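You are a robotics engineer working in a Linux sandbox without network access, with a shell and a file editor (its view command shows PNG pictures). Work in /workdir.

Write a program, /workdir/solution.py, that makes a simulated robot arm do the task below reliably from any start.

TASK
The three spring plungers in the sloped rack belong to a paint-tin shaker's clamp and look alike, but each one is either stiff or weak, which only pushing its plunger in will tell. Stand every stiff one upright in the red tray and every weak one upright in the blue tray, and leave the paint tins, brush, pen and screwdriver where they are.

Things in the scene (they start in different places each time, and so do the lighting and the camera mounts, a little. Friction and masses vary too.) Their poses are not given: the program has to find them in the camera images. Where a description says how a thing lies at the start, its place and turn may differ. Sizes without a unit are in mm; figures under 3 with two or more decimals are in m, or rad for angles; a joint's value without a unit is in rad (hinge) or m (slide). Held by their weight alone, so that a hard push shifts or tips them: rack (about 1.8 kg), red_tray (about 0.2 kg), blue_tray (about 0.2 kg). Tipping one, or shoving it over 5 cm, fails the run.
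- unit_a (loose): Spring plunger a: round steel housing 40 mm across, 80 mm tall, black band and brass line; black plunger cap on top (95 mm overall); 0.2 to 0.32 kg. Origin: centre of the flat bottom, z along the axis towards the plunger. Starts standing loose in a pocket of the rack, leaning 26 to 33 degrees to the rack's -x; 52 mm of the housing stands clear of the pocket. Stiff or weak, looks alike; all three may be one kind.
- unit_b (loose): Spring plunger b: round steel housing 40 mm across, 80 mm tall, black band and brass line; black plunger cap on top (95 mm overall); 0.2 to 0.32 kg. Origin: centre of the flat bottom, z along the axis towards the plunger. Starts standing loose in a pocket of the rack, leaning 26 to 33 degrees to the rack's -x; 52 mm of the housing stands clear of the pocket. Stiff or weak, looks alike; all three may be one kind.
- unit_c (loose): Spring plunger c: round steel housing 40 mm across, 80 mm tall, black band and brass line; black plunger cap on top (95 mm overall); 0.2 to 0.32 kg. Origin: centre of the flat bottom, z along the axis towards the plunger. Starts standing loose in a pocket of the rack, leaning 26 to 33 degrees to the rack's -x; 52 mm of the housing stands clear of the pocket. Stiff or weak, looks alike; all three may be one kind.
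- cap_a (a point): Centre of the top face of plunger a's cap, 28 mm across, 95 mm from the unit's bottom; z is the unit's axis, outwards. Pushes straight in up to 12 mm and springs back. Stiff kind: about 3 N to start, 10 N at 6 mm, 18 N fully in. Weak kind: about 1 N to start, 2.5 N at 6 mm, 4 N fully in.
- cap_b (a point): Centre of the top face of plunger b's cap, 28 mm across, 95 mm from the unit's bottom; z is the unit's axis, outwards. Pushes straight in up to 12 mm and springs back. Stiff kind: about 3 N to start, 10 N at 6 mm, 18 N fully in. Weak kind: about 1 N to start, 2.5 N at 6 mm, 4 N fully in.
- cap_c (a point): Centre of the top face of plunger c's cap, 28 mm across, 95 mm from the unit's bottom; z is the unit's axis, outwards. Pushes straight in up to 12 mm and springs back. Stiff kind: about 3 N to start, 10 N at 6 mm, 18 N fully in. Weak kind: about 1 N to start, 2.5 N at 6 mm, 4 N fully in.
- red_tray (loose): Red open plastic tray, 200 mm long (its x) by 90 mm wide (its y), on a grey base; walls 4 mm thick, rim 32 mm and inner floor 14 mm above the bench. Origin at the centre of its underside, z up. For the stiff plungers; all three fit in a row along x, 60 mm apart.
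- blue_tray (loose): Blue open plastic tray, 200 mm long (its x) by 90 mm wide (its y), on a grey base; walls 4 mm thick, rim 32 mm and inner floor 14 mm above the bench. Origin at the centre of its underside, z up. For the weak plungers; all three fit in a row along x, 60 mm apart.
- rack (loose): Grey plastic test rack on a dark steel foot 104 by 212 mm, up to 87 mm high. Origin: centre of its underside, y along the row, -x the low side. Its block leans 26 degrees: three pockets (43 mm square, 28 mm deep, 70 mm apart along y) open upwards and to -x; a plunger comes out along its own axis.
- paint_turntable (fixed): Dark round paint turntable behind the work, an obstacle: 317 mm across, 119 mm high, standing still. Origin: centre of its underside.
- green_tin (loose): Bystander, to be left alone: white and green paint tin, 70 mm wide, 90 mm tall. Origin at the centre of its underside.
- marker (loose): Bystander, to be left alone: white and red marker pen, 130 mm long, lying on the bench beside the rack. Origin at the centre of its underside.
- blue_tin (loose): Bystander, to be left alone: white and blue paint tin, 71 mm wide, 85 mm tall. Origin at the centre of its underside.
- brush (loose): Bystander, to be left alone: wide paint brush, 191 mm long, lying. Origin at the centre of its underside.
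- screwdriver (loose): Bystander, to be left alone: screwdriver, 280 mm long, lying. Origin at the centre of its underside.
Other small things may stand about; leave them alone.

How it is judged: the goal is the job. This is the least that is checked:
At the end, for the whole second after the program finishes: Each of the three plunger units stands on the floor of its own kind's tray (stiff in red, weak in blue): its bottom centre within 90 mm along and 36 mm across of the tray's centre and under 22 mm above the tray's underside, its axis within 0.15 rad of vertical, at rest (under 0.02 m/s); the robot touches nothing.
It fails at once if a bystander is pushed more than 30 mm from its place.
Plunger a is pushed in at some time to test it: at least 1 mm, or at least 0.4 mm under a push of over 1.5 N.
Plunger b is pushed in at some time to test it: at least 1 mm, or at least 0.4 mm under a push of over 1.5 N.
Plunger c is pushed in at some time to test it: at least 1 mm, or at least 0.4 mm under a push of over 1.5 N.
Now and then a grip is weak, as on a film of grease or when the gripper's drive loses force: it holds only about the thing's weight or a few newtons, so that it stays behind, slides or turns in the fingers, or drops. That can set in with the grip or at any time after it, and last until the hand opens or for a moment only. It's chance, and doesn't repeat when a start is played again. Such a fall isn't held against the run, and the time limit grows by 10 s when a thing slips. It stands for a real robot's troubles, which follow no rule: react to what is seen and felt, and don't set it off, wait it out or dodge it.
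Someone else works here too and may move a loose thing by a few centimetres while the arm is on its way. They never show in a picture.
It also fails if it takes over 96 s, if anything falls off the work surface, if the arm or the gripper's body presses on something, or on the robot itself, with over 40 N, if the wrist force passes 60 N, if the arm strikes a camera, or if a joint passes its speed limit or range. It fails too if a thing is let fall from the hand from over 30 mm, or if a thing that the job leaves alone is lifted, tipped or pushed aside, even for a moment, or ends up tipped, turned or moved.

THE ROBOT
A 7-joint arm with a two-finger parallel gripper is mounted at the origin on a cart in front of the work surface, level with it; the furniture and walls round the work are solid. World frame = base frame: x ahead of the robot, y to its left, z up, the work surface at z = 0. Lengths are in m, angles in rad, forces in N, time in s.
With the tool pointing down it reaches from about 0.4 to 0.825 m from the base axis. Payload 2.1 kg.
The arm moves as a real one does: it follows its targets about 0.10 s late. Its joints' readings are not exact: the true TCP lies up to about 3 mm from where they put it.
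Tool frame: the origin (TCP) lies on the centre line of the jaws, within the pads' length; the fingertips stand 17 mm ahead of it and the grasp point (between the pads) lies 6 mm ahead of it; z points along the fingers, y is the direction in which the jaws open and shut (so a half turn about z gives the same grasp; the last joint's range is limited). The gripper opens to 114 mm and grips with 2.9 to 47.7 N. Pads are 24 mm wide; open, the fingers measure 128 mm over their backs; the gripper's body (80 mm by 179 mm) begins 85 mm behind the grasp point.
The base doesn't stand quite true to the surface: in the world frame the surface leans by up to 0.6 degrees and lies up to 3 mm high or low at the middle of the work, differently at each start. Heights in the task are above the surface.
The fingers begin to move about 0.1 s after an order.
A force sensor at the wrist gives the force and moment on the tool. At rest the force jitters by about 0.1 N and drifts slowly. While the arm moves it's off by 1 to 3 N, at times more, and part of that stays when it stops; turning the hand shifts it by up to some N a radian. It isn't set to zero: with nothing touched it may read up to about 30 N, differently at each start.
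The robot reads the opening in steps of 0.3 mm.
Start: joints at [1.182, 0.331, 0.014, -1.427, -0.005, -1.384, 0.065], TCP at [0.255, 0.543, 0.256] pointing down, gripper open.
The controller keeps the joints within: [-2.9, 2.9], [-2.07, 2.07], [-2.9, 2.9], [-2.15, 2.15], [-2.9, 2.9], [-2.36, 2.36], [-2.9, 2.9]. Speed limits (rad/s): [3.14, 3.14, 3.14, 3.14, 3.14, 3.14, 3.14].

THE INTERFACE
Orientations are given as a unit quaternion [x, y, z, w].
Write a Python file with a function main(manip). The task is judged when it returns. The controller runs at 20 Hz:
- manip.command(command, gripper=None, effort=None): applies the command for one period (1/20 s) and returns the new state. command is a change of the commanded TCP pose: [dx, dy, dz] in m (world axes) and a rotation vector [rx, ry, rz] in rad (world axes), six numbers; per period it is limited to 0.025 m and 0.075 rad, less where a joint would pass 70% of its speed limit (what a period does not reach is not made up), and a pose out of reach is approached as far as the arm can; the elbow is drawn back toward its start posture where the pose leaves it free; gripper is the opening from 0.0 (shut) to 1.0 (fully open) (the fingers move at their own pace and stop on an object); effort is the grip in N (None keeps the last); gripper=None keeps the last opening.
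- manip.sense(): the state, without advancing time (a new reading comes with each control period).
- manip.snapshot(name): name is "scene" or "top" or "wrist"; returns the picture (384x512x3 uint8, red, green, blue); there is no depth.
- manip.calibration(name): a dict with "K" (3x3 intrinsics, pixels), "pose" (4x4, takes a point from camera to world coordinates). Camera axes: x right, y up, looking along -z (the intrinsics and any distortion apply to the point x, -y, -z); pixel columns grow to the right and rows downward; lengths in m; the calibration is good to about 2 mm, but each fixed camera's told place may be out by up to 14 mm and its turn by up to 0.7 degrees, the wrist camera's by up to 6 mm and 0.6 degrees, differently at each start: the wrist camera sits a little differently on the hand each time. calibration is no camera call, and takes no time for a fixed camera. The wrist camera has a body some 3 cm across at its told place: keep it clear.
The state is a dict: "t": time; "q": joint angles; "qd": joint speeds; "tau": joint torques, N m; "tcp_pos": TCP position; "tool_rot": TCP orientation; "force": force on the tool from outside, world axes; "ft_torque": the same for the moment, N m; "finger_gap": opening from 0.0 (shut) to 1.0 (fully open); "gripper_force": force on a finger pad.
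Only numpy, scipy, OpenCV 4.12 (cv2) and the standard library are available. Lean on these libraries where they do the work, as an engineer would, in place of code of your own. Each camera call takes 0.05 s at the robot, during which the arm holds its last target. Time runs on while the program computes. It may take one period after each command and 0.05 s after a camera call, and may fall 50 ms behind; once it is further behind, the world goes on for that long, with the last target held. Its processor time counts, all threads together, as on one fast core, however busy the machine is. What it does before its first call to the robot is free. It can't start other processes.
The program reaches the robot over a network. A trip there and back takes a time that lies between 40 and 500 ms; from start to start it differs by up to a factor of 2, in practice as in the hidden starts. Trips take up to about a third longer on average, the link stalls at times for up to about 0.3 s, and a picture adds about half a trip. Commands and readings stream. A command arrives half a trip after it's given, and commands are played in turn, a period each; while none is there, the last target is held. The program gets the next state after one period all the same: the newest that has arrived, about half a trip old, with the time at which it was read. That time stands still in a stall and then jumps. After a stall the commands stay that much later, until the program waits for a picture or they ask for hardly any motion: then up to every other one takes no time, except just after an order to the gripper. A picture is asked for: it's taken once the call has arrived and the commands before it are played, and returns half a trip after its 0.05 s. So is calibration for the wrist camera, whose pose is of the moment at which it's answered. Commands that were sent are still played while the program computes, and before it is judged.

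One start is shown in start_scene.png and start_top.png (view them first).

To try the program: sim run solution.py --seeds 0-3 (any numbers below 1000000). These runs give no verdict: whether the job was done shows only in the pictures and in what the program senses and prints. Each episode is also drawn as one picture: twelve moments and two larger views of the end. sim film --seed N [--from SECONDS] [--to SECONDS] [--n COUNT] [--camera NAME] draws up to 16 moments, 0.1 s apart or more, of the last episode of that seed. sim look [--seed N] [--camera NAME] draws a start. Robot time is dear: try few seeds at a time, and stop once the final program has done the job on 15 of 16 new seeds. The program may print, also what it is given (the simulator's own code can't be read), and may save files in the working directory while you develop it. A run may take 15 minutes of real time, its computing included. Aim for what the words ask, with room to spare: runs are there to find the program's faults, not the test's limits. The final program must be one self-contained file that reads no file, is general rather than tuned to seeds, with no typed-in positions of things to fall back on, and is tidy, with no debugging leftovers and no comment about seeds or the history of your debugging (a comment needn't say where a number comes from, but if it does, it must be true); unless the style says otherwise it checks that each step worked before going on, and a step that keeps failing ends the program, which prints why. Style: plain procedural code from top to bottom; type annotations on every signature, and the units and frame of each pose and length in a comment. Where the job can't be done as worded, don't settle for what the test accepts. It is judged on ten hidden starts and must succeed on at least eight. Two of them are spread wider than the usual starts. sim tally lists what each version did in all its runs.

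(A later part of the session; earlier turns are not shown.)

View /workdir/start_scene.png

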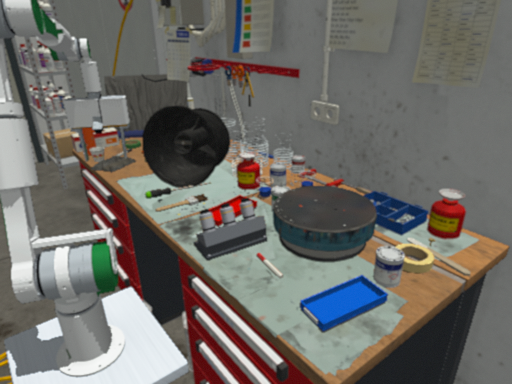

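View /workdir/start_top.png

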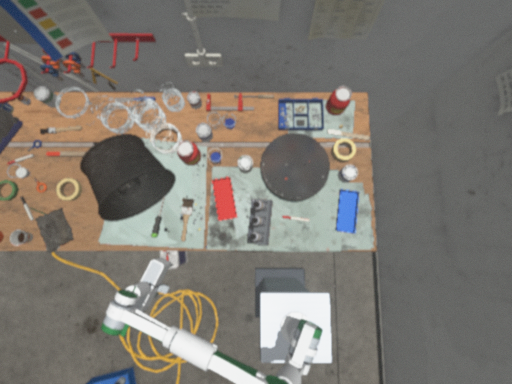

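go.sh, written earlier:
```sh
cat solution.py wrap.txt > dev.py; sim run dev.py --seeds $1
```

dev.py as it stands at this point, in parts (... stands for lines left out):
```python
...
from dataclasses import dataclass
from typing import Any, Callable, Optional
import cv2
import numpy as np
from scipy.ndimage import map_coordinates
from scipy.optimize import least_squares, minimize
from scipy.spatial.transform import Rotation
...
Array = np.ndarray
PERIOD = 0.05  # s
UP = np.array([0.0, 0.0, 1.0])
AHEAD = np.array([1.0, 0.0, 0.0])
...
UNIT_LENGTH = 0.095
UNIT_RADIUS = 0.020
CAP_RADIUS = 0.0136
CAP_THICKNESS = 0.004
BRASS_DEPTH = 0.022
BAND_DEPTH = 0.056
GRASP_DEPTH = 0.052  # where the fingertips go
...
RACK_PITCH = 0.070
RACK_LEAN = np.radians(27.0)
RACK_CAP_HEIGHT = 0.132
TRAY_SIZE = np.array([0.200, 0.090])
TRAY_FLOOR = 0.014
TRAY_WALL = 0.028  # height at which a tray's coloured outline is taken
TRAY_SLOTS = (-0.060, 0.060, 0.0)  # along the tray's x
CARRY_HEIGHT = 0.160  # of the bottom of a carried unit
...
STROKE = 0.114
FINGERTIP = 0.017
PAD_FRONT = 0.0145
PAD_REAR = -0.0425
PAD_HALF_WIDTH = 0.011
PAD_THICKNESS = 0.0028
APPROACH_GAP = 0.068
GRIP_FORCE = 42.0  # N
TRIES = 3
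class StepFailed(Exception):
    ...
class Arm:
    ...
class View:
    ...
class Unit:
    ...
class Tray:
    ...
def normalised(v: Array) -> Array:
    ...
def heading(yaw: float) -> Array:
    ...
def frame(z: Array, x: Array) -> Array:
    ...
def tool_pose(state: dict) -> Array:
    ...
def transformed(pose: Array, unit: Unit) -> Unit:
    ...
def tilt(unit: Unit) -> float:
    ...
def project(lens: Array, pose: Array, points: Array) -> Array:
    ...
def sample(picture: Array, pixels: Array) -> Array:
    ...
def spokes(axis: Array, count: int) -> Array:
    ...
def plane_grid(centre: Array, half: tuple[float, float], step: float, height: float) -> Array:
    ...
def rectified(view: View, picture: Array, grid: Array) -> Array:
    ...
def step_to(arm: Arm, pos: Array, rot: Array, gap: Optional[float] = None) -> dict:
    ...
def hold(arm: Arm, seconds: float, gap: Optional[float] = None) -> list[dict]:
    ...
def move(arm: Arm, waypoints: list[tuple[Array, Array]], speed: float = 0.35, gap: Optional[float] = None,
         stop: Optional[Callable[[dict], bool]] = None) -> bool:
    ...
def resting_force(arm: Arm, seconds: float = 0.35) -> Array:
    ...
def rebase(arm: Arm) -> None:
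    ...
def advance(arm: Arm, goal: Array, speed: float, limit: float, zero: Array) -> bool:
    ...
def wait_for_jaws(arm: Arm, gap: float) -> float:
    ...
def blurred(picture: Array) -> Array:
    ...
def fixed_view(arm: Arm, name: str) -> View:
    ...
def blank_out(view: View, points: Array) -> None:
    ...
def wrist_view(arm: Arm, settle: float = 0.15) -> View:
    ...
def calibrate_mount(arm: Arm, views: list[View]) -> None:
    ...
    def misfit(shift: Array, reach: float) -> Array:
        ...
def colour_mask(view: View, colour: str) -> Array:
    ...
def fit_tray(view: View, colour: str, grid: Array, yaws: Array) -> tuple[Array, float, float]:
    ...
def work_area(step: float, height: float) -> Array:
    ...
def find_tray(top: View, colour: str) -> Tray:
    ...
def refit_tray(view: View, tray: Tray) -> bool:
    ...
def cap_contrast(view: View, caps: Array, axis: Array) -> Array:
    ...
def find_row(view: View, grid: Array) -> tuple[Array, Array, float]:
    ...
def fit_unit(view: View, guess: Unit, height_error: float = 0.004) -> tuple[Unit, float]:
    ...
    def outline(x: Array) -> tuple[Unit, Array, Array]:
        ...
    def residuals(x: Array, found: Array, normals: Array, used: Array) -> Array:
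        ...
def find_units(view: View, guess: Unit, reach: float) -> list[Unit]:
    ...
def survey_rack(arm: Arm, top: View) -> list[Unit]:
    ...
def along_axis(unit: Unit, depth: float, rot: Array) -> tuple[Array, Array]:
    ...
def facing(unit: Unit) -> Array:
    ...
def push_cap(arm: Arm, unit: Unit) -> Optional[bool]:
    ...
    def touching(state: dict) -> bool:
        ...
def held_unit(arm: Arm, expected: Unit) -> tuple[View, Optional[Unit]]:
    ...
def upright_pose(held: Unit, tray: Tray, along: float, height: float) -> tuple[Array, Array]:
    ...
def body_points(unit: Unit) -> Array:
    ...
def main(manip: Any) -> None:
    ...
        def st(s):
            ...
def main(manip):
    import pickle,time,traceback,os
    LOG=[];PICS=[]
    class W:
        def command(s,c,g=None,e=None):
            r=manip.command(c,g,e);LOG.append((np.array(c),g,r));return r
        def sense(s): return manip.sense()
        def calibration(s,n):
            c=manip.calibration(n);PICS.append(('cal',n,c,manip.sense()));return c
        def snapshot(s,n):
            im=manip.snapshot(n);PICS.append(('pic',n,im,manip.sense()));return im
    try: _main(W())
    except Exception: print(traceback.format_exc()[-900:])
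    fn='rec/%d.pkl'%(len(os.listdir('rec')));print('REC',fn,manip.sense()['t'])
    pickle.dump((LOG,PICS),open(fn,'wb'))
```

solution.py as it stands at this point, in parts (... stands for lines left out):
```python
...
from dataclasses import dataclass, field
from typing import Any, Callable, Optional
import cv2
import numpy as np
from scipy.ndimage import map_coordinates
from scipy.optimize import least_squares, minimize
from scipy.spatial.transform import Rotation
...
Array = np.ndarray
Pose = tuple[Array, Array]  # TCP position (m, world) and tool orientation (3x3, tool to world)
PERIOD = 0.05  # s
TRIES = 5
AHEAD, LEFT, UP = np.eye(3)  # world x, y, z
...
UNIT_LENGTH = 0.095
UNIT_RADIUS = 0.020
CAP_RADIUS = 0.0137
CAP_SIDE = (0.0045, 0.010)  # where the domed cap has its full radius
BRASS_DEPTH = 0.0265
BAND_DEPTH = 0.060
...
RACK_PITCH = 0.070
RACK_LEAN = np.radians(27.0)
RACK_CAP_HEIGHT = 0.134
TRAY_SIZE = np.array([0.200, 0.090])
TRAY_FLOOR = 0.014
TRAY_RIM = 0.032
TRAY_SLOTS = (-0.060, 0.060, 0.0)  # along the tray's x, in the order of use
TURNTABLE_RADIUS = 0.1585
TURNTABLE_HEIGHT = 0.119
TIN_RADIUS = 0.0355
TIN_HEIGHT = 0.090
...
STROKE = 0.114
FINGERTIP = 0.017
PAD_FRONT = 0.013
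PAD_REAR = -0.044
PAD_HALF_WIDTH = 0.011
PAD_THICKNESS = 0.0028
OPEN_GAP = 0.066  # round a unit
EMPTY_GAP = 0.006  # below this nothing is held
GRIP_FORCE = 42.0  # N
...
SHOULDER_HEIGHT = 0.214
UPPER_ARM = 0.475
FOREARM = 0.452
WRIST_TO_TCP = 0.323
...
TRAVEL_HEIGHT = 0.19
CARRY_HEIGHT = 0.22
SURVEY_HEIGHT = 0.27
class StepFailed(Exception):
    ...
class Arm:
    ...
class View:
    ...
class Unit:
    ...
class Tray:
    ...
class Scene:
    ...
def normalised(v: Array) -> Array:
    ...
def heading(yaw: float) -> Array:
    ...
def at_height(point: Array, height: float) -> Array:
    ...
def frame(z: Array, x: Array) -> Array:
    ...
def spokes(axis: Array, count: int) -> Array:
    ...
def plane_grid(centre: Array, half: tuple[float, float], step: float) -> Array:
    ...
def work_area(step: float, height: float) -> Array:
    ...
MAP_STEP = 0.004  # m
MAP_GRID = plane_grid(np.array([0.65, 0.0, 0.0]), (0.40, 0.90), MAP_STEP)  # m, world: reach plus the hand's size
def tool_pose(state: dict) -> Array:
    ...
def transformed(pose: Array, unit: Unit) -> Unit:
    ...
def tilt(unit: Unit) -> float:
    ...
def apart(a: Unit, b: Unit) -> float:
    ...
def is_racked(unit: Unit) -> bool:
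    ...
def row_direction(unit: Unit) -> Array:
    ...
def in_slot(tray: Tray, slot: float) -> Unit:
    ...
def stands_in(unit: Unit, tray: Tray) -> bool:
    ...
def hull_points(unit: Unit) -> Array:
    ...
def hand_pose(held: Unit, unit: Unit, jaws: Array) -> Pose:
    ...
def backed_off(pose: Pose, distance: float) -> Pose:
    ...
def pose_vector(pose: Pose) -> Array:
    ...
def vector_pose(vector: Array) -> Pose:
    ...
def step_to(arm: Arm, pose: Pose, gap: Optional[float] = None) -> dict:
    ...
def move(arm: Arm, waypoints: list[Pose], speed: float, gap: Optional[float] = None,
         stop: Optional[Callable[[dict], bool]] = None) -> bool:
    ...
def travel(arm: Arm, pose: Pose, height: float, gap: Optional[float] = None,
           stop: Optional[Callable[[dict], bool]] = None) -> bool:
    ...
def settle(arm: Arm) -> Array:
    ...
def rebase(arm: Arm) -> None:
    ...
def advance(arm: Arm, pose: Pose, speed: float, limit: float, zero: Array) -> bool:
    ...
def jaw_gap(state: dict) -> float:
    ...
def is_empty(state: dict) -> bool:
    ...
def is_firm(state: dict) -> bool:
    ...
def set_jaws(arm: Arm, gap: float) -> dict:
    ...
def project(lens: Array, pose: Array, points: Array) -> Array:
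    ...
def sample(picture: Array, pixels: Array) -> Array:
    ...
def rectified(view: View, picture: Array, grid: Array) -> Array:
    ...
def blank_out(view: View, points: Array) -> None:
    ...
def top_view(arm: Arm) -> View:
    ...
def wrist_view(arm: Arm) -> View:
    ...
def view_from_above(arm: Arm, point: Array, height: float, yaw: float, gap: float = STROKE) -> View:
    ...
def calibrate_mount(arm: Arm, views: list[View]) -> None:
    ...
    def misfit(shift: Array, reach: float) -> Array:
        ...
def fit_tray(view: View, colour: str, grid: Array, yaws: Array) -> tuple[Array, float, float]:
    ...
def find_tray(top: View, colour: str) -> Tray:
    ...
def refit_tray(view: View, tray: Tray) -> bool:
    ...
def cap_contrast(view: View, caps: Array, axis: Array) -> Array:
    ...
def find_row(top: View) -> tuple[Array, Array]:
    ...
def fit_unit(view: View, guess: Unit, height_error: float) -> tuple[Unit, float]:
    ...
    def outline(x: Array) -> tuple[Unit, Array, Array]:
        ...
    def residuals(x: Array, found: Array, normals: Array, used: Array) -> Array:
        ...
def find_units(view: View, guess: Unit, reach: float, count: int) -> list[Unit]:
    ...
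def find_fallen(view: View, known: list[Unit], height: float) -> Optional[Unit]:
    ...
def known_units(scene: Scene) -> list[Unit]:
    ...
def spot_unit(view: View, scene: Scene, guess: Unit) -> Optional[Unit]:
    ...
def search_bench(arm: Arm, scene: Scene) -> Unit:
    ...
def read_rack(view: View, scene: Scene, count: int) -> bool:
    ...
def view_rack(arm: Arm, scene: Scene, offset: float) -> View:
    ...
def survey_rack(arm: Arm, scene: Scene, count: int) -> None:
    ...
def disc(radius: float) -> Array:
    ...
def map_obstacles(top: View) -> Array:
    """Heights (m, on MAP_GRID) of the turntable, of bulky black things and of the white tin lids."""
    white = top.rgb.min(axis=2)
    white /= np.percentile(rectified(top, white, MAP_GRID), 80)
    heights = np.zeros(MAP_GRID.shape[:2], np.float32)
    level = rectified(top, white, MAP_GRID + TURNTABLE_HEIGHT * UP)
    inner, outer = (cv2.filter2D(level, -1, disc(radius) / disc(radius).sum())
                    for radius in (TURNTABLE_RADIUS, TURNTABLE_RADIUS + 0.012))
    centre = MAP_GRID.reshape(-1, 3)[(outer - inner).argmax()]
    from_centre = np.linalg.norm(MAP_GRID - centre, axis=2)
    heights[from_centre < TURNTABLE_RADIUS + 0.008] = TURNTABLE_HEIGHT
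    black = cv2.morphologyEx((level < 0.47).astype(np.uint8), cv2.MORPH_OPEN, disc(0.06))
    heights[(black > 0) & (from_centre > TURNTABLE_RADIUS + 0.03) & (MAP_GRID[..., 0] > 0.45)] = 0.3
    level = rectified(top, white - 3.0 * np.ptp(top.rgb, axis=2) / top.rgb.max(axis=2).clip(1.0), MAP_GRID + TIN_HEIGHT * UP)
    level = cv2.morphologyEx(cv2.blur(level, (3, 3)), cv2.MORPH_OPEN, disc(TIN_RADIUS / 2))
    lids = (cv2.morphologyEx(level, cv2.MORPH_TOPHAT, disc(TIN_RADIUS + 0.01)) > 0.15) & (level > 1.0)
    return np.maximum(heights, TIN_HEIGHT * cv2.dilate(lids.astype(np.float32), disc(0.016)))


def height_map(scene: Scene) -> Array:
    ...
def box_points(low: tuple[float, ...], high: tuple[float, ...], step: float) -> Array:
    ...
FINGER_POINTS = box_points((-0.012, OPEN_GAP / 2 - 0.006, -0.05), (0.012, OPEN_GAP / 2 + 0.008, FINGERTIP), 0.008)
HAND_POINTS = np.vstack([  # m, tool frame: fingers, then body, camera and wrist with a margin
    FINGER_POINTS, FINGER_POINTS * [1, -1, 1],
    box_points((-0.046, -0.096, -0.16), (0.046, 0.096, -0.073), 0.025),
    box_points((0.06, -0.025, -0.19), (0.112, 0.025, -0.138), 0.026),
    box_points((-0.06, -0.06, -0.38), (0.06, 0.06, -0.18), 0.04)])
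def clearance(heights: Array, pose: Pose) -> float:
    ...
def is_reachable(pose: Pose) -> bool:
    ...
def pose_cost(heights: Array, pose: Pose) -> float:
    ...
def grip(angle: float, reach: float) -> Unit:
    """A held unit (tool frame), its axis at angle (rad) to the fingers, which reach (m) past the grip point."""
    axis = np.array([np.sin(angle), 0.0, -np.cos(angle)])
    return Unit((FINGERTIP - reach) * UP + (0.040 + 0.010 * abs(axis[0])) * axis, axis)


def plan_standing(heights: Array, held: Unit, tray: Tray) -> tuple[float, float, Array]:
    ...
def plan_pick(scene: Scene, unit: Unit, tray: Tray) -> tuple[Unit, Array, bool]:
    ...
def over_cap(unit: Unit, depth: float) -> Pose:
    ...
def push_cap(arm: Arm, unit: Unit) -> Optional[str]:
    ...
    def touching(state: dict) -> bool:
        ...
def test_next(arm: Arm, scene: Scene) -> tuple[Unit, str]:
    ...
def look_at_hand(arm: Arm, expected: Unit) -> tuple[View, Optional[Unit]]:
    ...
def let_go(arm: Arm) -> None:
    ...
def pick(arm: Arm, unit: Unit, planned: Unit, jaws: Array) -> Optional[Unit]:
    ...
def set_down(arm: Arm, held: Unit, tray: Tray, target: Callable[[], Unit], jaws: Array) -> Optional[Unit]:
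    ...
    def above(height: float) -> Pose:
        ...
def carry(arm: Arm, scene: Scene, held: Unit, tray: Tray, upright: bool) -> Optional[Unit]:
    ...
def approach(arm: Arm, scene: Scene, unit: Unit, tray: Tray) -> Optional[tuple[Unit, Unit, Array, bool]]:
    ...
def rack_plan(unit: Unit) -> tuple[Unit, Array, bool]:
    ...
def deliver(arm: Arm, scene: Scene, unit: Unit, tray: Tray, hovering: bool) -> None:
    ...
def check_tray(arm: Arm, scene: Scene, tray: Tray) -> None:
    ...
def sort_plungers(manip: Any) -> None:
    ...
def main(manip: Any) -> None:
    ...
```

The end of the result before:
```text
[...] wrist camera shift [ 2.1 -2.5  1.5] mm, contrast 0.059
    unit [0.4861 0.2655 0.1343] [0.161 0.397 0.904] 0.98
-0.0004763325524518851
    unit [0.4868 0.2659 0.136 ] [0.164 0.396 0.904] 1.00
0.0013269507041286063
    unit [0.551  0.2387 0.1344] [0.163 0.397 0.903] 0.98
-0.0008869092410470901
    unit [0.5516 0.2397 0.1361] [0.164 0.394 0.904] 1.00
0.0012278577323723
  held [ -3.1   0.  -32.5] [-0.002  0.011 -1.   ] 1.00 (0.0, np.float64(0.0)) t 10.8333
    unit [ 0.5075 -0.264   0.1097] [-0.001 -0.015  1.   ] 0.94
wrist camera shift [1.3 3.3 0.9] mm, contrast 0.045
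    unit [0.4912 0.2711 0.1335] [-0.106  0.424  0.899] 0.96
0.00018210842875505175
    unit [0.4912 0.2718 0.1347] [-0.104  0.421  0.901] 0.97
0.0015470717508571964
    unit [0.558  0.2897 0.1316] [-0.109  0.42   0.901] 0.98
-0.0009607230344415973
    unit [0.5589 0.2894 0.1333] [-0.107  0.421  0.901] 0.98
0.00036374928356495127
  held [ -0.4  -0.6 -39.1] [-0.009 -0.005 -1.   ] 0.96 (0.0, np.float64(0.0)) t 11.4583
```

```bash
cd /workdir; sed -i 's/disc(TIN_RADIUS + 0.01)) > 0.15)/disc(TIN_RADIUS + 0.01)) > 0.6)/; s/(0.040 + 0.010 \* abs/(0.042 + 0.010 * abs/' solution.py; sed -i "s/fn='rec\/%d.pkl'%(len(os.listdir('rec')))/fn='rec\/%d.pkl'%(time.time()*1000%1e7)/" wrap.txt; sh go.sh 2-5
```

```text
seed 2: ran (67.61 s, 0.95 s of it while the program computed)
  peaks (forces smoothed over 0.04 s; joint_speed as a share of its limit): {'wrist_N': 8.5, 'joint_speed': 0.38}; upsets: ['red_tray was moved 19 mm at 34.2 s']
  printed:
    rack [0.476 0.264 0.134] [0.98 0.21 0.  ] 0.47
    red tray at [ 0.484 -0.18   0.   ], yaw 0.21, share 0.89
    blue tray at [0.478 0.456 0.   ], yaw -0.10, share 0.82
    wrist camera shift [ 3.3 -1.6 -0.5] mm, contrast 0.055
        unit [0.4637 0.2622 0.1315] [-0.1    0.433  0.896] 0.98
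        unit [0.5325 0.2772 0.131 ] [-0.107  0.427  0.898] 1.00
        unit [0.5326 0.2772 0.1311] [-0.106  0.427  0.898] 1.00
        unit [0.3952 0.2469 0.1324] [-0.104  0.423  0.9  ] 0.95
        unit [0.3949 0.2471 0.1309] [-0.111  0.423  0.899] 1.00
    plunger pushed in 7.4 mm with 2.3 N: weak
      contact -0.8 pad 1.40 t 7.775
        unit [0.3947 0.2478 0.1317] [-0.11   0.424  0.899] 1.00
      pick [0.395 0.248 0.132] [-0.11  0.42  0.9 ] as [ 0.     0.    -0.037] [ 0.  0. -1.] [ 0.22 -0.87  0.44] True
      held [  0.5  -0.  -39.5] [ 0.012  0.002 -1.   ] 1.00 (0.0, np.float64(0.0)) t 12.3333
      held [  0.8   0.1 -39.5] [ 0.019  0.002 -1.   ] 1.00 (0.0, np.float64(0.0)) t 14.6333
      tray moved [-10.  -3.] 0.03 share 0.71
      plan 0.00 [0.408 0.458 0.109] [-0.08 -1.    0.  ]
      held [  0.7   0.1 -39.3] [ 0.018 -0.002 -1.   ] 1.00 (0.0, np.float64(0.0)) t 16.7167
      tray moved [10.  0.] 0.00 share 0.64
      touch [0.5 0.1 3.6] [-0.8 -0.5 11.7]
        unit [0.4183 0.458  0.1107] [-0.005 -0.     1.   ] 1.00
    it stands in the blue tray
        unit [0.4626 0.2615 0.1296] [-0.111  0.424  0.899] 1.00
    plunger pushed in 5.5 mm with 8.1 N: stiff
      contact -3.2 pad 4.07 t 24.9167
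        unit [0.4634 0.2626 0.1319] [-0.107  0.423  0.9  ] 1.00
      pick [0.463 0.263 0.132] [-0.11  0.42  0.9 ] as [ 0.     0.    -0.037] [ 0.  0. -1.] [ 0.22 -0.87  0.44] True
      held [  0.9  -0.1 -40.2] [ 0.013  0.002 -1.   ] 1.00 (0.0, np.float64(0.0)) t 29.7583
      held [  0.8  -0.  -39.9] [ 0.015  0.003 -1.   ] 0.97 (0.0, np.float64(0.0)) t 33.75
      tray moved [-5. -5.] 0.03 share 0.72
      plan 0.00 [ 0.421 -0.199  0.109] [ 0.23 -0.97  0.  ]
      held [  0.7  -0.  -39.8] [ 0.013  0.002 -1.   ] 1.00 (0.0, np.float64(0.0)) t 35.925
      tray moved [  0. -13.] 0.00 share 0.64
      touch [-0.7  0.3 13.2] [-0.4  0.6 -0.1]
        unit [ 0.4243 -0.2107  0.1084] [-0.005 -0.002  1.   ] 0.98
    it stands in the red tray
        unit [0.5314 0.2768 0.1307] [-0.111  0.424  0.899] 1.00
    plunger pushed in 5.1 mm with 8.2 N: stiff
      contact -2.2 pad 3.95 t 45.8583
        unit [0.5315 0.2777 0.1321] [-0.108  0.423  0.9  ] 1.00
      pick [0.532 0.278 0.132] [-0.11  0.42  0.9 ] as [ 0.     0.    -0.037] [ 0.  0. -1.] [ 0.22 -0.87  0.44] True
      held [  1.2  -0.1 -41. ] [ 0.012  0.001 -1.   ] 1.00 (0.0, np.float64(0.0)) t 50.6917
      held [  1.2   0.  -40.7] [ 0.015  0.    -1.   ] 1.00 (0.0, np.float64(0.0)) t 54.5917
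      tray moved [15.  3.] 0.00 share 0.80
      plan 0.00 [ 0.552 -0.181  0.109] [ 0.23 -0.97  0.  ]
      held [  1.1   0.  -40.7] [ 0.014  0.002 -1.   ] 1.00 (0.0, np.float64(0.0)) t 57.0333
      tray moved [3. 3.] 0.00 share 0.22
      touch [ 0.9 -0.3 -0.4] [-0.6  0.   9.7]
        unit [ 0.5555 -0.1799  0.1063] [-0.009 -0.     1.   ] 0.98
    it stands in the red tray
      tray moved [ 0. -3.] 0.00 share 0.63
        unit [ 0.5559 -0.1806  0.105 ] [-0.01   0.004  1.   ] 0.97
        unit [ 0.5559 -0.1806  0.105 ] [-0.01   0.002  1.   ] 0.97
        unit [ 0.5559 -0.1806  0.1051] [-0.01   0.004  1.   ] 0.97
        unit [ 0.4237 -0.2112  0.1068] [ 0.001 -0.005  1.   ] 0.94
      tray moved [-8.  0.] 0.00 share 0.74
        unit [0.4172 0.4574 0.1096] [-0.004 -0.002  1.   ] 0.98
    done: every plunger stands in the tray of its kind
    REC rec/848169.pkl 66.2333
seed 3: ran (66.55 s, 1.21 s of it while the program computed)
  peaks (forces smoothed over 0.04 s; joint_speed as a share of its limit): {'wrist_N': 16.69, 'joint_speed': 0.37}; upsets: ['red_tray was moved 25 mm at 1.7 s']
  printed:
    rack [0.564 0.208 0.134] [0.93 0.36 0.  ] 0.44
    red tray at [0.52  0.366 0.   ], yaw -0.10, share 0.89
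    blue tray at [ 0.508 -0.15   0.   ], yaw -0.21, share 0.84
    wrist camera shift [-1.2 -0.7  2.3] mm, contrast 0.049
        unit [0.5653 0.2211 0.1305] [-0.151  0.411  0.899] 0.98
        unit [0.4984 0.1974 0.1282] [-0.149  0.406  0.902] 0.95
        unit [0.4985 0.1974 0.1284] [-0.149  0.405  0.902] 0.95
        unit [0.6317 0.2445 0.1299] [-0.151  0.415  0.897] 0.98
        unit [0.4991 0.1964 0.1274] [-0.155  0.411  0.898] 0.96
    plunger pushed in 5.0 mm with 7.8 N: stiff
      contact -2.0 pad 3.99 t 7.8917
        unit [0.4988 0.1982 0.1298] [-0.148  0.407  0.901] 0.97
      pick [0.499 0.198 0.13 ] [-0.15  0.41  0.9 ] as [ 0.     0.    -0.037] [ 0.  0. -1.] [ 0.31 -0.85  0.43] True
      held [  0.5  -0.5 -38.4] [ 0.005 -0.005 -1.   ] 1.00 (0.0, np.float64(0.0)) t 12.475
      held [  1.    0.  -38.4] [ 0.01   0.004 -1.   ] 1.00 (0.0, np.float64(0.0)) t 14.85
      tray moved [-12.  40.] 0.00 share 0.72
      plan 0.00 [0.448 0.412 0.109] [-0.1  -0.99  0.  ]
      held [  1.    0.  -38.4] [ 0.009  0.005 -1.   ] 0.99 (0.0, np.float64(0.0)) t 17.2667
      tray moved [-2.  0.] 0.00 share 0.61
      touch [ 0.3 -0.2  0.3] [-0.7 -0.5  5.9]
        unit [0.445  0.4118 0.1089] [-0.008 -0.011  1.   ] 0.97
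    it stands in the red tray
        unit [0.565  0.2204 0.1285] [-0.154  0.412  0.898] 0.98
    plunger pushed in 7.2 mm with 2.9 N: weak
      contact -1.4 pad 1.32 t 25.0833
        unit [0.5645 0.2207 0.1305] [-0.151  0.409  0.9  ] 0.98
      pick [0.564 0.221 0.13 ] [-0.15  0.41  0.9 ] as [ 0.     0.    -0.037] [ 0.  0. -1.] [ 0.31 -0.84  0.44] True
      held [  1.   -0.3 -39.7] [ 0.008  0.    -1.   ] 1.00 (0.0, np.float64(0.0)) t 29.5917
      held [  1.1  -0.2 -39.5] [ 0.013  0.002 -1.   ] 1.00 (0.0, np.float64(0.0)) t 33.2083
      tray moved [ 0. 10.] -0.03 share 0.70
      plan 0.00 [ 0.45  -0.126  0.109] [-0.23 -0.97  0.  ]
      held [  1.   -0.2 -39.5] [ 0.012 -0.001 -1.   ] 1.00 (0.0, np.float64(0.0)) t 35.225
      tray moved [0. 0.] 0.00 share 0.60
      touch [-0.2 -0.2 -1.1] [ 0.1  0.5 14.9]
        unit [ 0.4491 -0.1264  0.108 ] [-0.009 -0.007  1.   ] 0.96
    it stands in the blue tray
        unit [0.6311 0.2428 0.1289] [-0.154  0.408  0.9  ] 0.98
    plunger pushed in 7.8 mm with 3.0 N: weak
      contact -1.7 pad 1.42 t 45.6667
        unit [0.631  0.244  0.1314] [-0.149  0.41   0.9  ] 0.98
      pick [0.631 0.244 0.131] [-0.15  0.41  0.9 ] as [ 0.     0.    -0.037] [ 0.  0. -1.] [ 0.31 -0.85  0.44] True
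      held [  1.   -0.4 -39.8] [ 0.008 -0.002 -1.   ] 1.00 (0.0, np.float64(0.0)) t 50.15
      held [  1.1  -0.3 -39.9] [ 0.009  0.001 -1.   ] 1.00 (0.0, np.float64(0.0)) t 53.8
      tray moved [0. 0.] 0.00 share 0.71
      plan 0.00 [ 0.566 -0.154  0.109] [-0.23 -0.97  0.  ]
      held [  0.9  -0.3 -39.4] [ 0.008 -0.002 -1.   ] 1.00 (0.0, np.float64(0.0)) t 56.125
      tray moved [ 2. -3.] 0.00 share 0.21
      touch [ 0.3 -0.  -0.2] [-1.   0.7  9.8]
        unit [ 0.5688 -0.1571  0.1079] [-0.009 -0.009  1.   ] 1.00
    it stands in the blue tray
      tray moved [0. 3.] 0.00 share 0.56
        unit [ 0.5683 -0.1563  0.1052] [-0.013 -0.01   1.   ] 0.97
        unit [ 0.4476 -0.1261  0.1055] [ 0.    -0.008  1.   ] 0.95
      tray moved [ 5. -3.] 0.00 share 0.78
        unit [0.4448 0.4103 0.1069] [-0.001 -0.007  1.   ] 0.87
    done: every plunger stands in the tray of its kind
    REC rec/846339.pkl 65.225
seed 4: ran (40.77 s, 0.52 s of it while the program computed)
  peaks (forces smoothed over 0.04 s; joint_speed as a share of its limit): {'wrist_N': 20.37, 'joint_speed': 0.28}
  printed:
    rack [0.468 0.304 0.134] [0.99 0.1  0.  ] 0.41
    red tray at [0.49  0.462 0.   ], yaw -0.10, share 0.84
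    blue tray at [ 0.556 -0.21   0.   ], yaw 0.00, share 0.85
    wrist camera shift [-2.1 -0.9 -4.5] mm, contrast 0.050
        unit [0.4777 0.3055 0.1339] [-0.061  0.442  0.895] 0.98
        unit [0.4078 0.2949 0.1348] [-0.062  0.438  0.897] 1.00
        unit [0.5478 0.3159 0.1339] [-0.059  0.442  0.895] 0.98
        unit [0.4084 0.2957 0.1362] [-0.057  0.436  0.898] 1.00
    plunger pushed in 5.3 mm with 8.9 N: stiff
      contact 0.4 pad 4.39 t 8.1667
        unit [0.4086 0.2957 0.1363] [-0.056  0.435  0.899] 0.98
      pick [0.409 0.296 0.136] [-0.06  0.44  0.9 ] as [ 0.     0.    -0.037] [ 0.  0. -1.] [ 0.11 -0.89  0.44] True
      held [  0.7  -0.4 -39.2] [ 0.009 -0.002 -1.   ] 1.00 (0.0, np.float64(0.0)) t 13.1333
      held [  0.6  -0.3 -38.8] [ 0.009 -0.    -1.   ] 1.00 (0.0, np.float64(0.0)) t 15.3667
      tray moved [5. 8.] 0.00 share 0.76
      plan 0.00 [0.435 0.476 0.109] [-0.1  -0.99  0.  ]
      held [  0.6  -0.2 -38.9] [ 0.009  0.001 -1.   ] 1.00 (0.0, np.float64(0.0)) t 17.5167
      tray moved [-13.   0.] 0.03 share 0.62
      touch [0.4 0.  6.7] [-1.9 -1.1  9. ]
        unit [0.4239 0.4743 0.116 ] [ 0.004 -0.003  1.   ] 0.96
    it stands in the red tray
        unit [0.4772 0.3051 0.135 ] [-0.058  0.437  0.898] 1.00
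    plunger pushed in 7.4 mm with 2.9 N: weak
      contact -0.7 pad 1.37 t 25.6
        unit [0.4778 0.3052 0.1363] [-0.055  0.436  0.898] 0.98
      pick [0.478 0.305 0.136] [-0.06  0.44  0.9 ] as [ 0.     0.    -0.037] [ 0.  0. -1.] [ 0.11 -0.89  0.44] True
      held [  0.6  -0.4 -39. ] [ 0.008 -0.001 -1.   ] 0.99 (0.0, np.float64(0.0)) t 30.5
      held [  0.5  -0.3 -38.7] [ 0.008  0.001 -1.   ] 1.00 (0.0, np.float64(0.0)) t 34.5083
      tray moved [20. -8.] 0.05 share 0.83
      plan 0.00 [ 0.516 -0.221  0.109] [ 0.05 -1.    0.  ]
      held [  0.3  -0.3 -38.5] [ 0.007 -0.001 -1.   ] 1.00 (0.0, np.float64(0.0)) t 36.6917
      tray moved [-20.   0.] 0.00 share 0.61
      touch [ 0.2 -0.6 24.8] [-0.3  0.4  0.4]
    stopped: something in the blue tray is in the plunger's way
    REC rec/786264.pkl 39.2083
seed 5: ran (107.86 s, 3.08 s of it while the program computed)
  peaks (forces smoothed over 0.04 s; joint_speed as a share of its limit): {'wrist_N': 13.76, 'joint_speed': 0.43}
  printed:
    rack [0.468 0.184 0.134] [1.   0.05 0.  ] 0.45
    red tray at [ 0.472 -0.168  0.   ], yaw 0.00, share 0.85
    blue tray at [0.604 0.336 0.   ], yaw 0.00, share 0.85
    wrist camera shift [-5.3 -2.1 -2.4] mm, contrast 0.060
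        unit [0.4704 0.1828 0.1297] [0.029 0.516 0.856] 0.76
        unit [0.4703 0.1828 0.1297] [0.029 0.516 0.856] 0.73
        unit [0.4704 0.1828 0.1298] [0.032 0.516 0.856] 0.78
        unit [0.3997 0.1809 0.1313] [-0.013  0.435  0.9  ] 0.97
        unit [0.5408 0.1831 0.1303] [-0.007  0.444  0.896] 1.00
        unit [0.399  0.18   0.1285] [-0.016  0.435  0.9  ] 1.00
    plunger pushed in 5.5 mm with 9.1 N: stiff
      contact -2.8 pad 4.42 t 8.0417
        unit [0.3994 0.1806 0.1302] [-0.012  0.43   0.903] 1.00
      pick [0.399 0.181 0.13 ] [-0.01  0.43  0.9 ] as [ 0.     0.    -0.037] [ 0.  0. -1.] [ 0.03 -0.9   0.43] True
      held [  1.1  -0.3 -40.5] [ 0.012 -0.004 -1.   ] 1.00 (0.0, np.float64(0.0)) t 13.0083
      held [  0.8  -0.1 -33.9] [ 0.005  0.002 -1.   ] 1.00 (0.0, np.float64(0.0)) t 16.625
      tray moved [ 5. -3.] -0.05 share 0.71
      plan 0.00 [ 0.417 -0.167  0.109] [-0.05 -1.    0.  ]
      held [  0.7  -0.1 -33.9] [ 0.004  0.001 -1.   ] 1.00 (0.0, np.float64(0.0)) t 18.7417
      tray moved [-8.  0.] 0.00 share 0.58
      touch [-0.  -0.1 -1.5] [-1.9  1.3 16.7]
        unit [ 0.4088 -0.1684  0.1048] [-0.008 -0.008  1.   ] 0.95
    it stands in the red tray
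        unit [0.4692 0.1816 0.1295] [-0.011  0.434  0.901] 0.98
    plunger pushed in 8.0 mm with 2.8 N: weak
      contact -2.0 pad 1.44 t 29.4833
        unit [0.4693 0.1826 0.1308] [-0.013  0.436  0.9  ] 0.98
      pick [0.469 0.183 0.131] [-0.01  0.44  0.9 ] as [ 0.     0.    -0.037] [ 0.  0. -1.] [ 0.03 -0.9   0.44] True
      held [  1.9  -0.1 -39.1] [-0.     0.001 -1.   ] 0.99 (0.0, np.float64(0.0)) t 34.4
      held [  2.   -0.  -39.2] [ 0.002  0.001 -1.   ] 1.00 (0.0, np.float64(0.0)) t 36.7
      tray moved [5. 3.] 0.03 share 0.73
      plan 0.00 [0.549 0.337 0.109] [ 0.03 -1.    0.  ]
      held [  1.6  -0.  -38.6] [-0.003 -0.    -1.   ] 0.98 (0.0, np.float64(0.0)) t 38.95
      tray moved [7. 0.] 0.00 share 0.58
      touch [-0.2 -0.   2.6] [-0.2  0.5  8.2]
        unit [0.5556 0.336  0.1085] [-0.01  -0.009  1.   ] 1.00
    it stands in the blue tray
        unit [0.5386 0.1816 0.1283] [-0.016  0.432  0.902] 1.00
    plunger pushed in 4.4 mm with 7.6 N: stiff
      contact -3.2 pad 3.89 t 47.0917
        unit [0.5394 0.1829 0.1306] [-0.015  0.432  0.902] 1.00
      pick [0.539 0.183 0.131] [-0.01  0.43  0.9 ] as [ 0.     0.    -0.037] [ 0.  0. -1.] [ 0.03 -0.9   0.43] True
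      held [  0.9  -0.1 -40. ] [ 0.013  0.002 -1.   ] 0.99 (0.0, np.float64(0.0)) t 51.775
      held [  0.9  -0.1 -40. ] [ 0.013 -0.001 -1.   ] 1.00 (0.0, np.float64(0.0)) t 55.6083
      tray moved [8. 0.] 0.00 share 0.73
      plan 0.00 [ 0.537 -0.174  0.109] [-0.05 -1.    0.  ]
      held [  0.7  -0.1 -39.6] [ 0.01  0.   -1.  ] 1.00 (0.0, np.float64(0.0)) t 57.875
      tray moved [3. 0.] 0.00 share 0.23
      touch [ 0.5 -0.2 -1.6] [-2.4  1.9 13.2]
        unit [ 0.5392 -0.1747  0.1042] [-0.008 -0.008  1.   ] 0.98
    it stands in the red tray
      tray moved [-3.  0.] 0.00 share 0.63
        unit [ 0.5387 -0.175   0.1019] [-0.01  -0.001  1.   ] 1.00
        unit [ 0.5388 -0.175   0.1024] [-0.007 -0.006  1.   ] 1.00
        unit [ 0.5387 -0.175   0.1022] [-0.008 -0.003  1.   ] 1.00
        unit [ 0.5387 -0.175   0.102 ] [-0.008 -0.004  1.   ] 1.00
        unit [ 0.5388 -0.175   0.1025] [-0.006 -0.007  1.   ] 1.00
      tray moved [3. 0.] 0.00 share 0.64
        unit [ 0.5412 -0.1748  0.1023] [-0.008  0.013  1.   ] 0.00
        unit [ 0.5411 -0.1748  0.1023] [-0.011  0.009  1.   ] 0.00
        unit [ 0.4098 -0.1684  0.1053] [ 0. -0.  1.] 0.93
        unit [ 0.4098 -0.1683  0.1052] [-0.    -0.001  1.   ] 0.93
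        unit [ 0.4405 -0.0715  0.109 ] [0. 0. 1.] 0.00
        fallen [0.35, 0.32, 0.3, 0.3] [(array([0.351, 0.031, 0.126]), array([-0.7 , -0.52,  0.48]), 0.21), (array([0.325, 0.064, 0.067]), array([-0.76, -0.52,  0.4 ]), 0.16), (array([0.318, 0.093, 0.034]), array([-0.97, -0.26,  0.  ]), 0.0), (array([0.345, 0.078, 0.063]), array([-0.02, -0.57,  0.82]), 0.19)]
        fallen [0.15, 0.15, 0.15, 0.14] [(array([ 0.421, -0.152, -0.013]), array([ 0.84, -0.08,  0.54]), 0.3), (array([ 0.608, -0.2  ,  0.085]), array([0.  , 0.62, 0.78]), 0.0), (array([ 0.608, -0.198,  0.085]), array([-0.16,  0.6 ,  0.78]), 0.0), (array([ 0.45 , -0.199,  0.09 ]), array([ 0.78, -0.  ,  0.63]), 0.09)]
        fallen [0.53, 0.31, 0.28, 0.23] [(array([ 0.536, -0.174,  0.101]), array([-0., -0.,  1.]), 0.84), (array([ 0.564, -0.167,  0.025]), array([ 0.91, -0.14,  0.39]), 0.33), (array([ 0.57 , -0.176,  0.035]), array([ 0.87, -0.46,  0.16]), 0.24), (array([ 0.597, -0.206,  0.112]), array([ 0.63, -0.39,  0.67]), 0.21)]
        unit [ 0.5394 -0.1743  0.1054] [-0.007 -0.005  1.   ] 0.95
      pick [ 0.539 -0.174  0.105] [-0.01 -0.01  1.  ] as [ 0.     0.    -0.037] [ 0.  0. -1.] [-0.5  -0.87 -0.  ] True
      held [  0.8  -0.1 -40. ] [ 0.011 -0.001 -1.   ] 0.99 (0.0, np.float64(0.0)) t 73.6167
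      held [  0.7  -0.2 -39.9] [ 0.009 -0.002 -1.   ] 1.00 (0.0, np.float64(0.0)) t 76.1
      tray moved [-3.  0.] 0.00 share 0.69
      plan 0.00 [ 0.537 -0.174  0.109] [-0.05 -1.    0.  ]
      held [  0.6  -0.2 -39.8] [ 0.009 -0.001 -1.   ] 1.00 (0.0, np.float64(0.0)) t 78.2333
      tray moved [3. 0.] 0.00 share 0.24
      touch [ 0.7 -0.3 -1.7] [-2.6  1.7 13. ]
        unit [ 0.5395 -0.1749  0.1043] [-0.009 -0.007  1.   ] 0.98
    it stands in the red tray
      tray moved [-3.  0.] 0.00 share 0.63
        unit [ 0.5396 -0.175   0.1026] [-0.009 -0.007  1.   ] 1.00
        unit [ 0.5396 -0.175   0.1027] [-0.01  -0.007  1.   ] 1.00
        unit [ 0.5396 -0.175   0.1027] [-0.008 -0.007  1.   ] 1.00
        unit [ 0.5396 -0.175   0.1026] [-0.008 -0.006  1.   ] 1.00
        unit [ 0.5396 -0.1751  0.1026] [-0.008 -0.009  1.   ] 1.00
      tray moved [3. 0.] 0.00 share 0.64
        unit [ 0.5414 -0.1749  0.1021] [-0.02   0.011  1.   ] 0.00
        unit [ 0.4097 -0.1683  0.105 ] [-0.     0.001  1.   ] 0.94
        unit [ 0.4375 -0.0715  0.109 ] [0. 0. 1.] 0.00
        unit [ 0.448  -0.1672  0.1085] [-0.052 -0.003  0.999] 0.00
        unit [ 0.5298 -0.1496  0.1039] [ 0.079 -0.273  0.959] 0.00
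        fallen [0.36, 0.33, 0.3, 0.3] [(array([0.333, 0.053, 0.081]), array([-0.67, -0.58,  0.47]), 0.21), (array([0.347, 0.075, 0.067]), array([-0.02, -0.55,  0.83]), 0.24), (array([0.329, 0.059, 0.075]), array([-0.76, -0.51,  0.39]), 0.16), (array([0.318, 0.093, 0.034]), array([-0.97, -0.26,  0.  ]), 0.0)]
        fallen [0.2, 0.16, 0.15, 0.13] [(array([ 0.426, -0.152,  0.003]), array([ 0.83, -0.28,  0.48]), 0.36), (array([ 0.61 , -0.198,  0.085]), array([0.  , 0.62, 0.78]), 0.0), (array([ 0.42 , -0.153, -0.016]), array([ 0.83, -0.13,  0.55]), 0.29), (array([ 0.464, -0.161,  0.09 ]), array([ 0.96,  0.26, -0.12]), 0.15)]
        fallen [0.54, 0.29, 0.28, 0.26] [(array([ 0.537, -0.174,  0.101]), array([-0., -0.,  1.]), 0.86), (array([ 0.562, -0.178,  0.021]), array([ 0.84, -0.5 ,  0.21]), 0.48), (array([ 0.556, -0.171,  0.01 ]), array([ 0.91, -0.19,  0.38]), 0.33), (array([ 0.636, -0.205,  0.175]), array([ 0.61, -0.3 ,  0.74]), 0.17)]
        unit [ 0.5399 -0.1745  0.1054] [-0.005 -0.003  1.   ] 0.95
      pick [ 0.54  -0.174  0.105] [-0.01 -0.    1.  ] as [ 0.     0.    -0.037] [ 0.  0. -1.] [-0.5  -0.87 -0.  ] True
      held [  1.2  -0.1 -39.9] [ 0.007  0.001 -1.   ] 0.99 (0.0, np.float64(0.0)) t 94.2667
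      held [  1.4  -0.1 -40.2] [ 0.009  0.001 -1.   ] 1.00 (0.0, np.float64(0.0)) t 96.6
      tray moved [-3.  0.] 0.00 share 0.68
      plan 0.00 [ 0.537 -0.174  0.109] [-0.05 -1.    0.  ]
      held [  1.3  -0.1 -40.1] [ 0.009  0.002 -1.   ] 1.00 (0.0, np.float64(0.0)) t 99.1417
      tray moved [3. 0.] 0.00 share 0.23
      touch [ 1.  -0.3 -1.4] [-2.7  0.7 10.3]
        unit [ 0.5398 -0.175   0.1046] [-0.009 -0.006  1.   ] 0.98
    it stands in the red tray
      tray moved [-7.  0.] 0.00 share 0.75
        unit [0.554  0.3359 0.1071] [-0.004 -0.007  1.   ] 0.98
    done: every plunger stands in the tray of its kind
    REC rec/961756.pkl 106.4417
seed 2 drawn, picture: /workdir/pics/film_8_2.png
seed 3 drawn, picture: /workdir/pics/film_8_3.png
seed 4 drawn, picture: /workdir/pics/film_8_4.png
seed 5 drawn, picture: /workdir/pics/film_8_5.png
4 run
```

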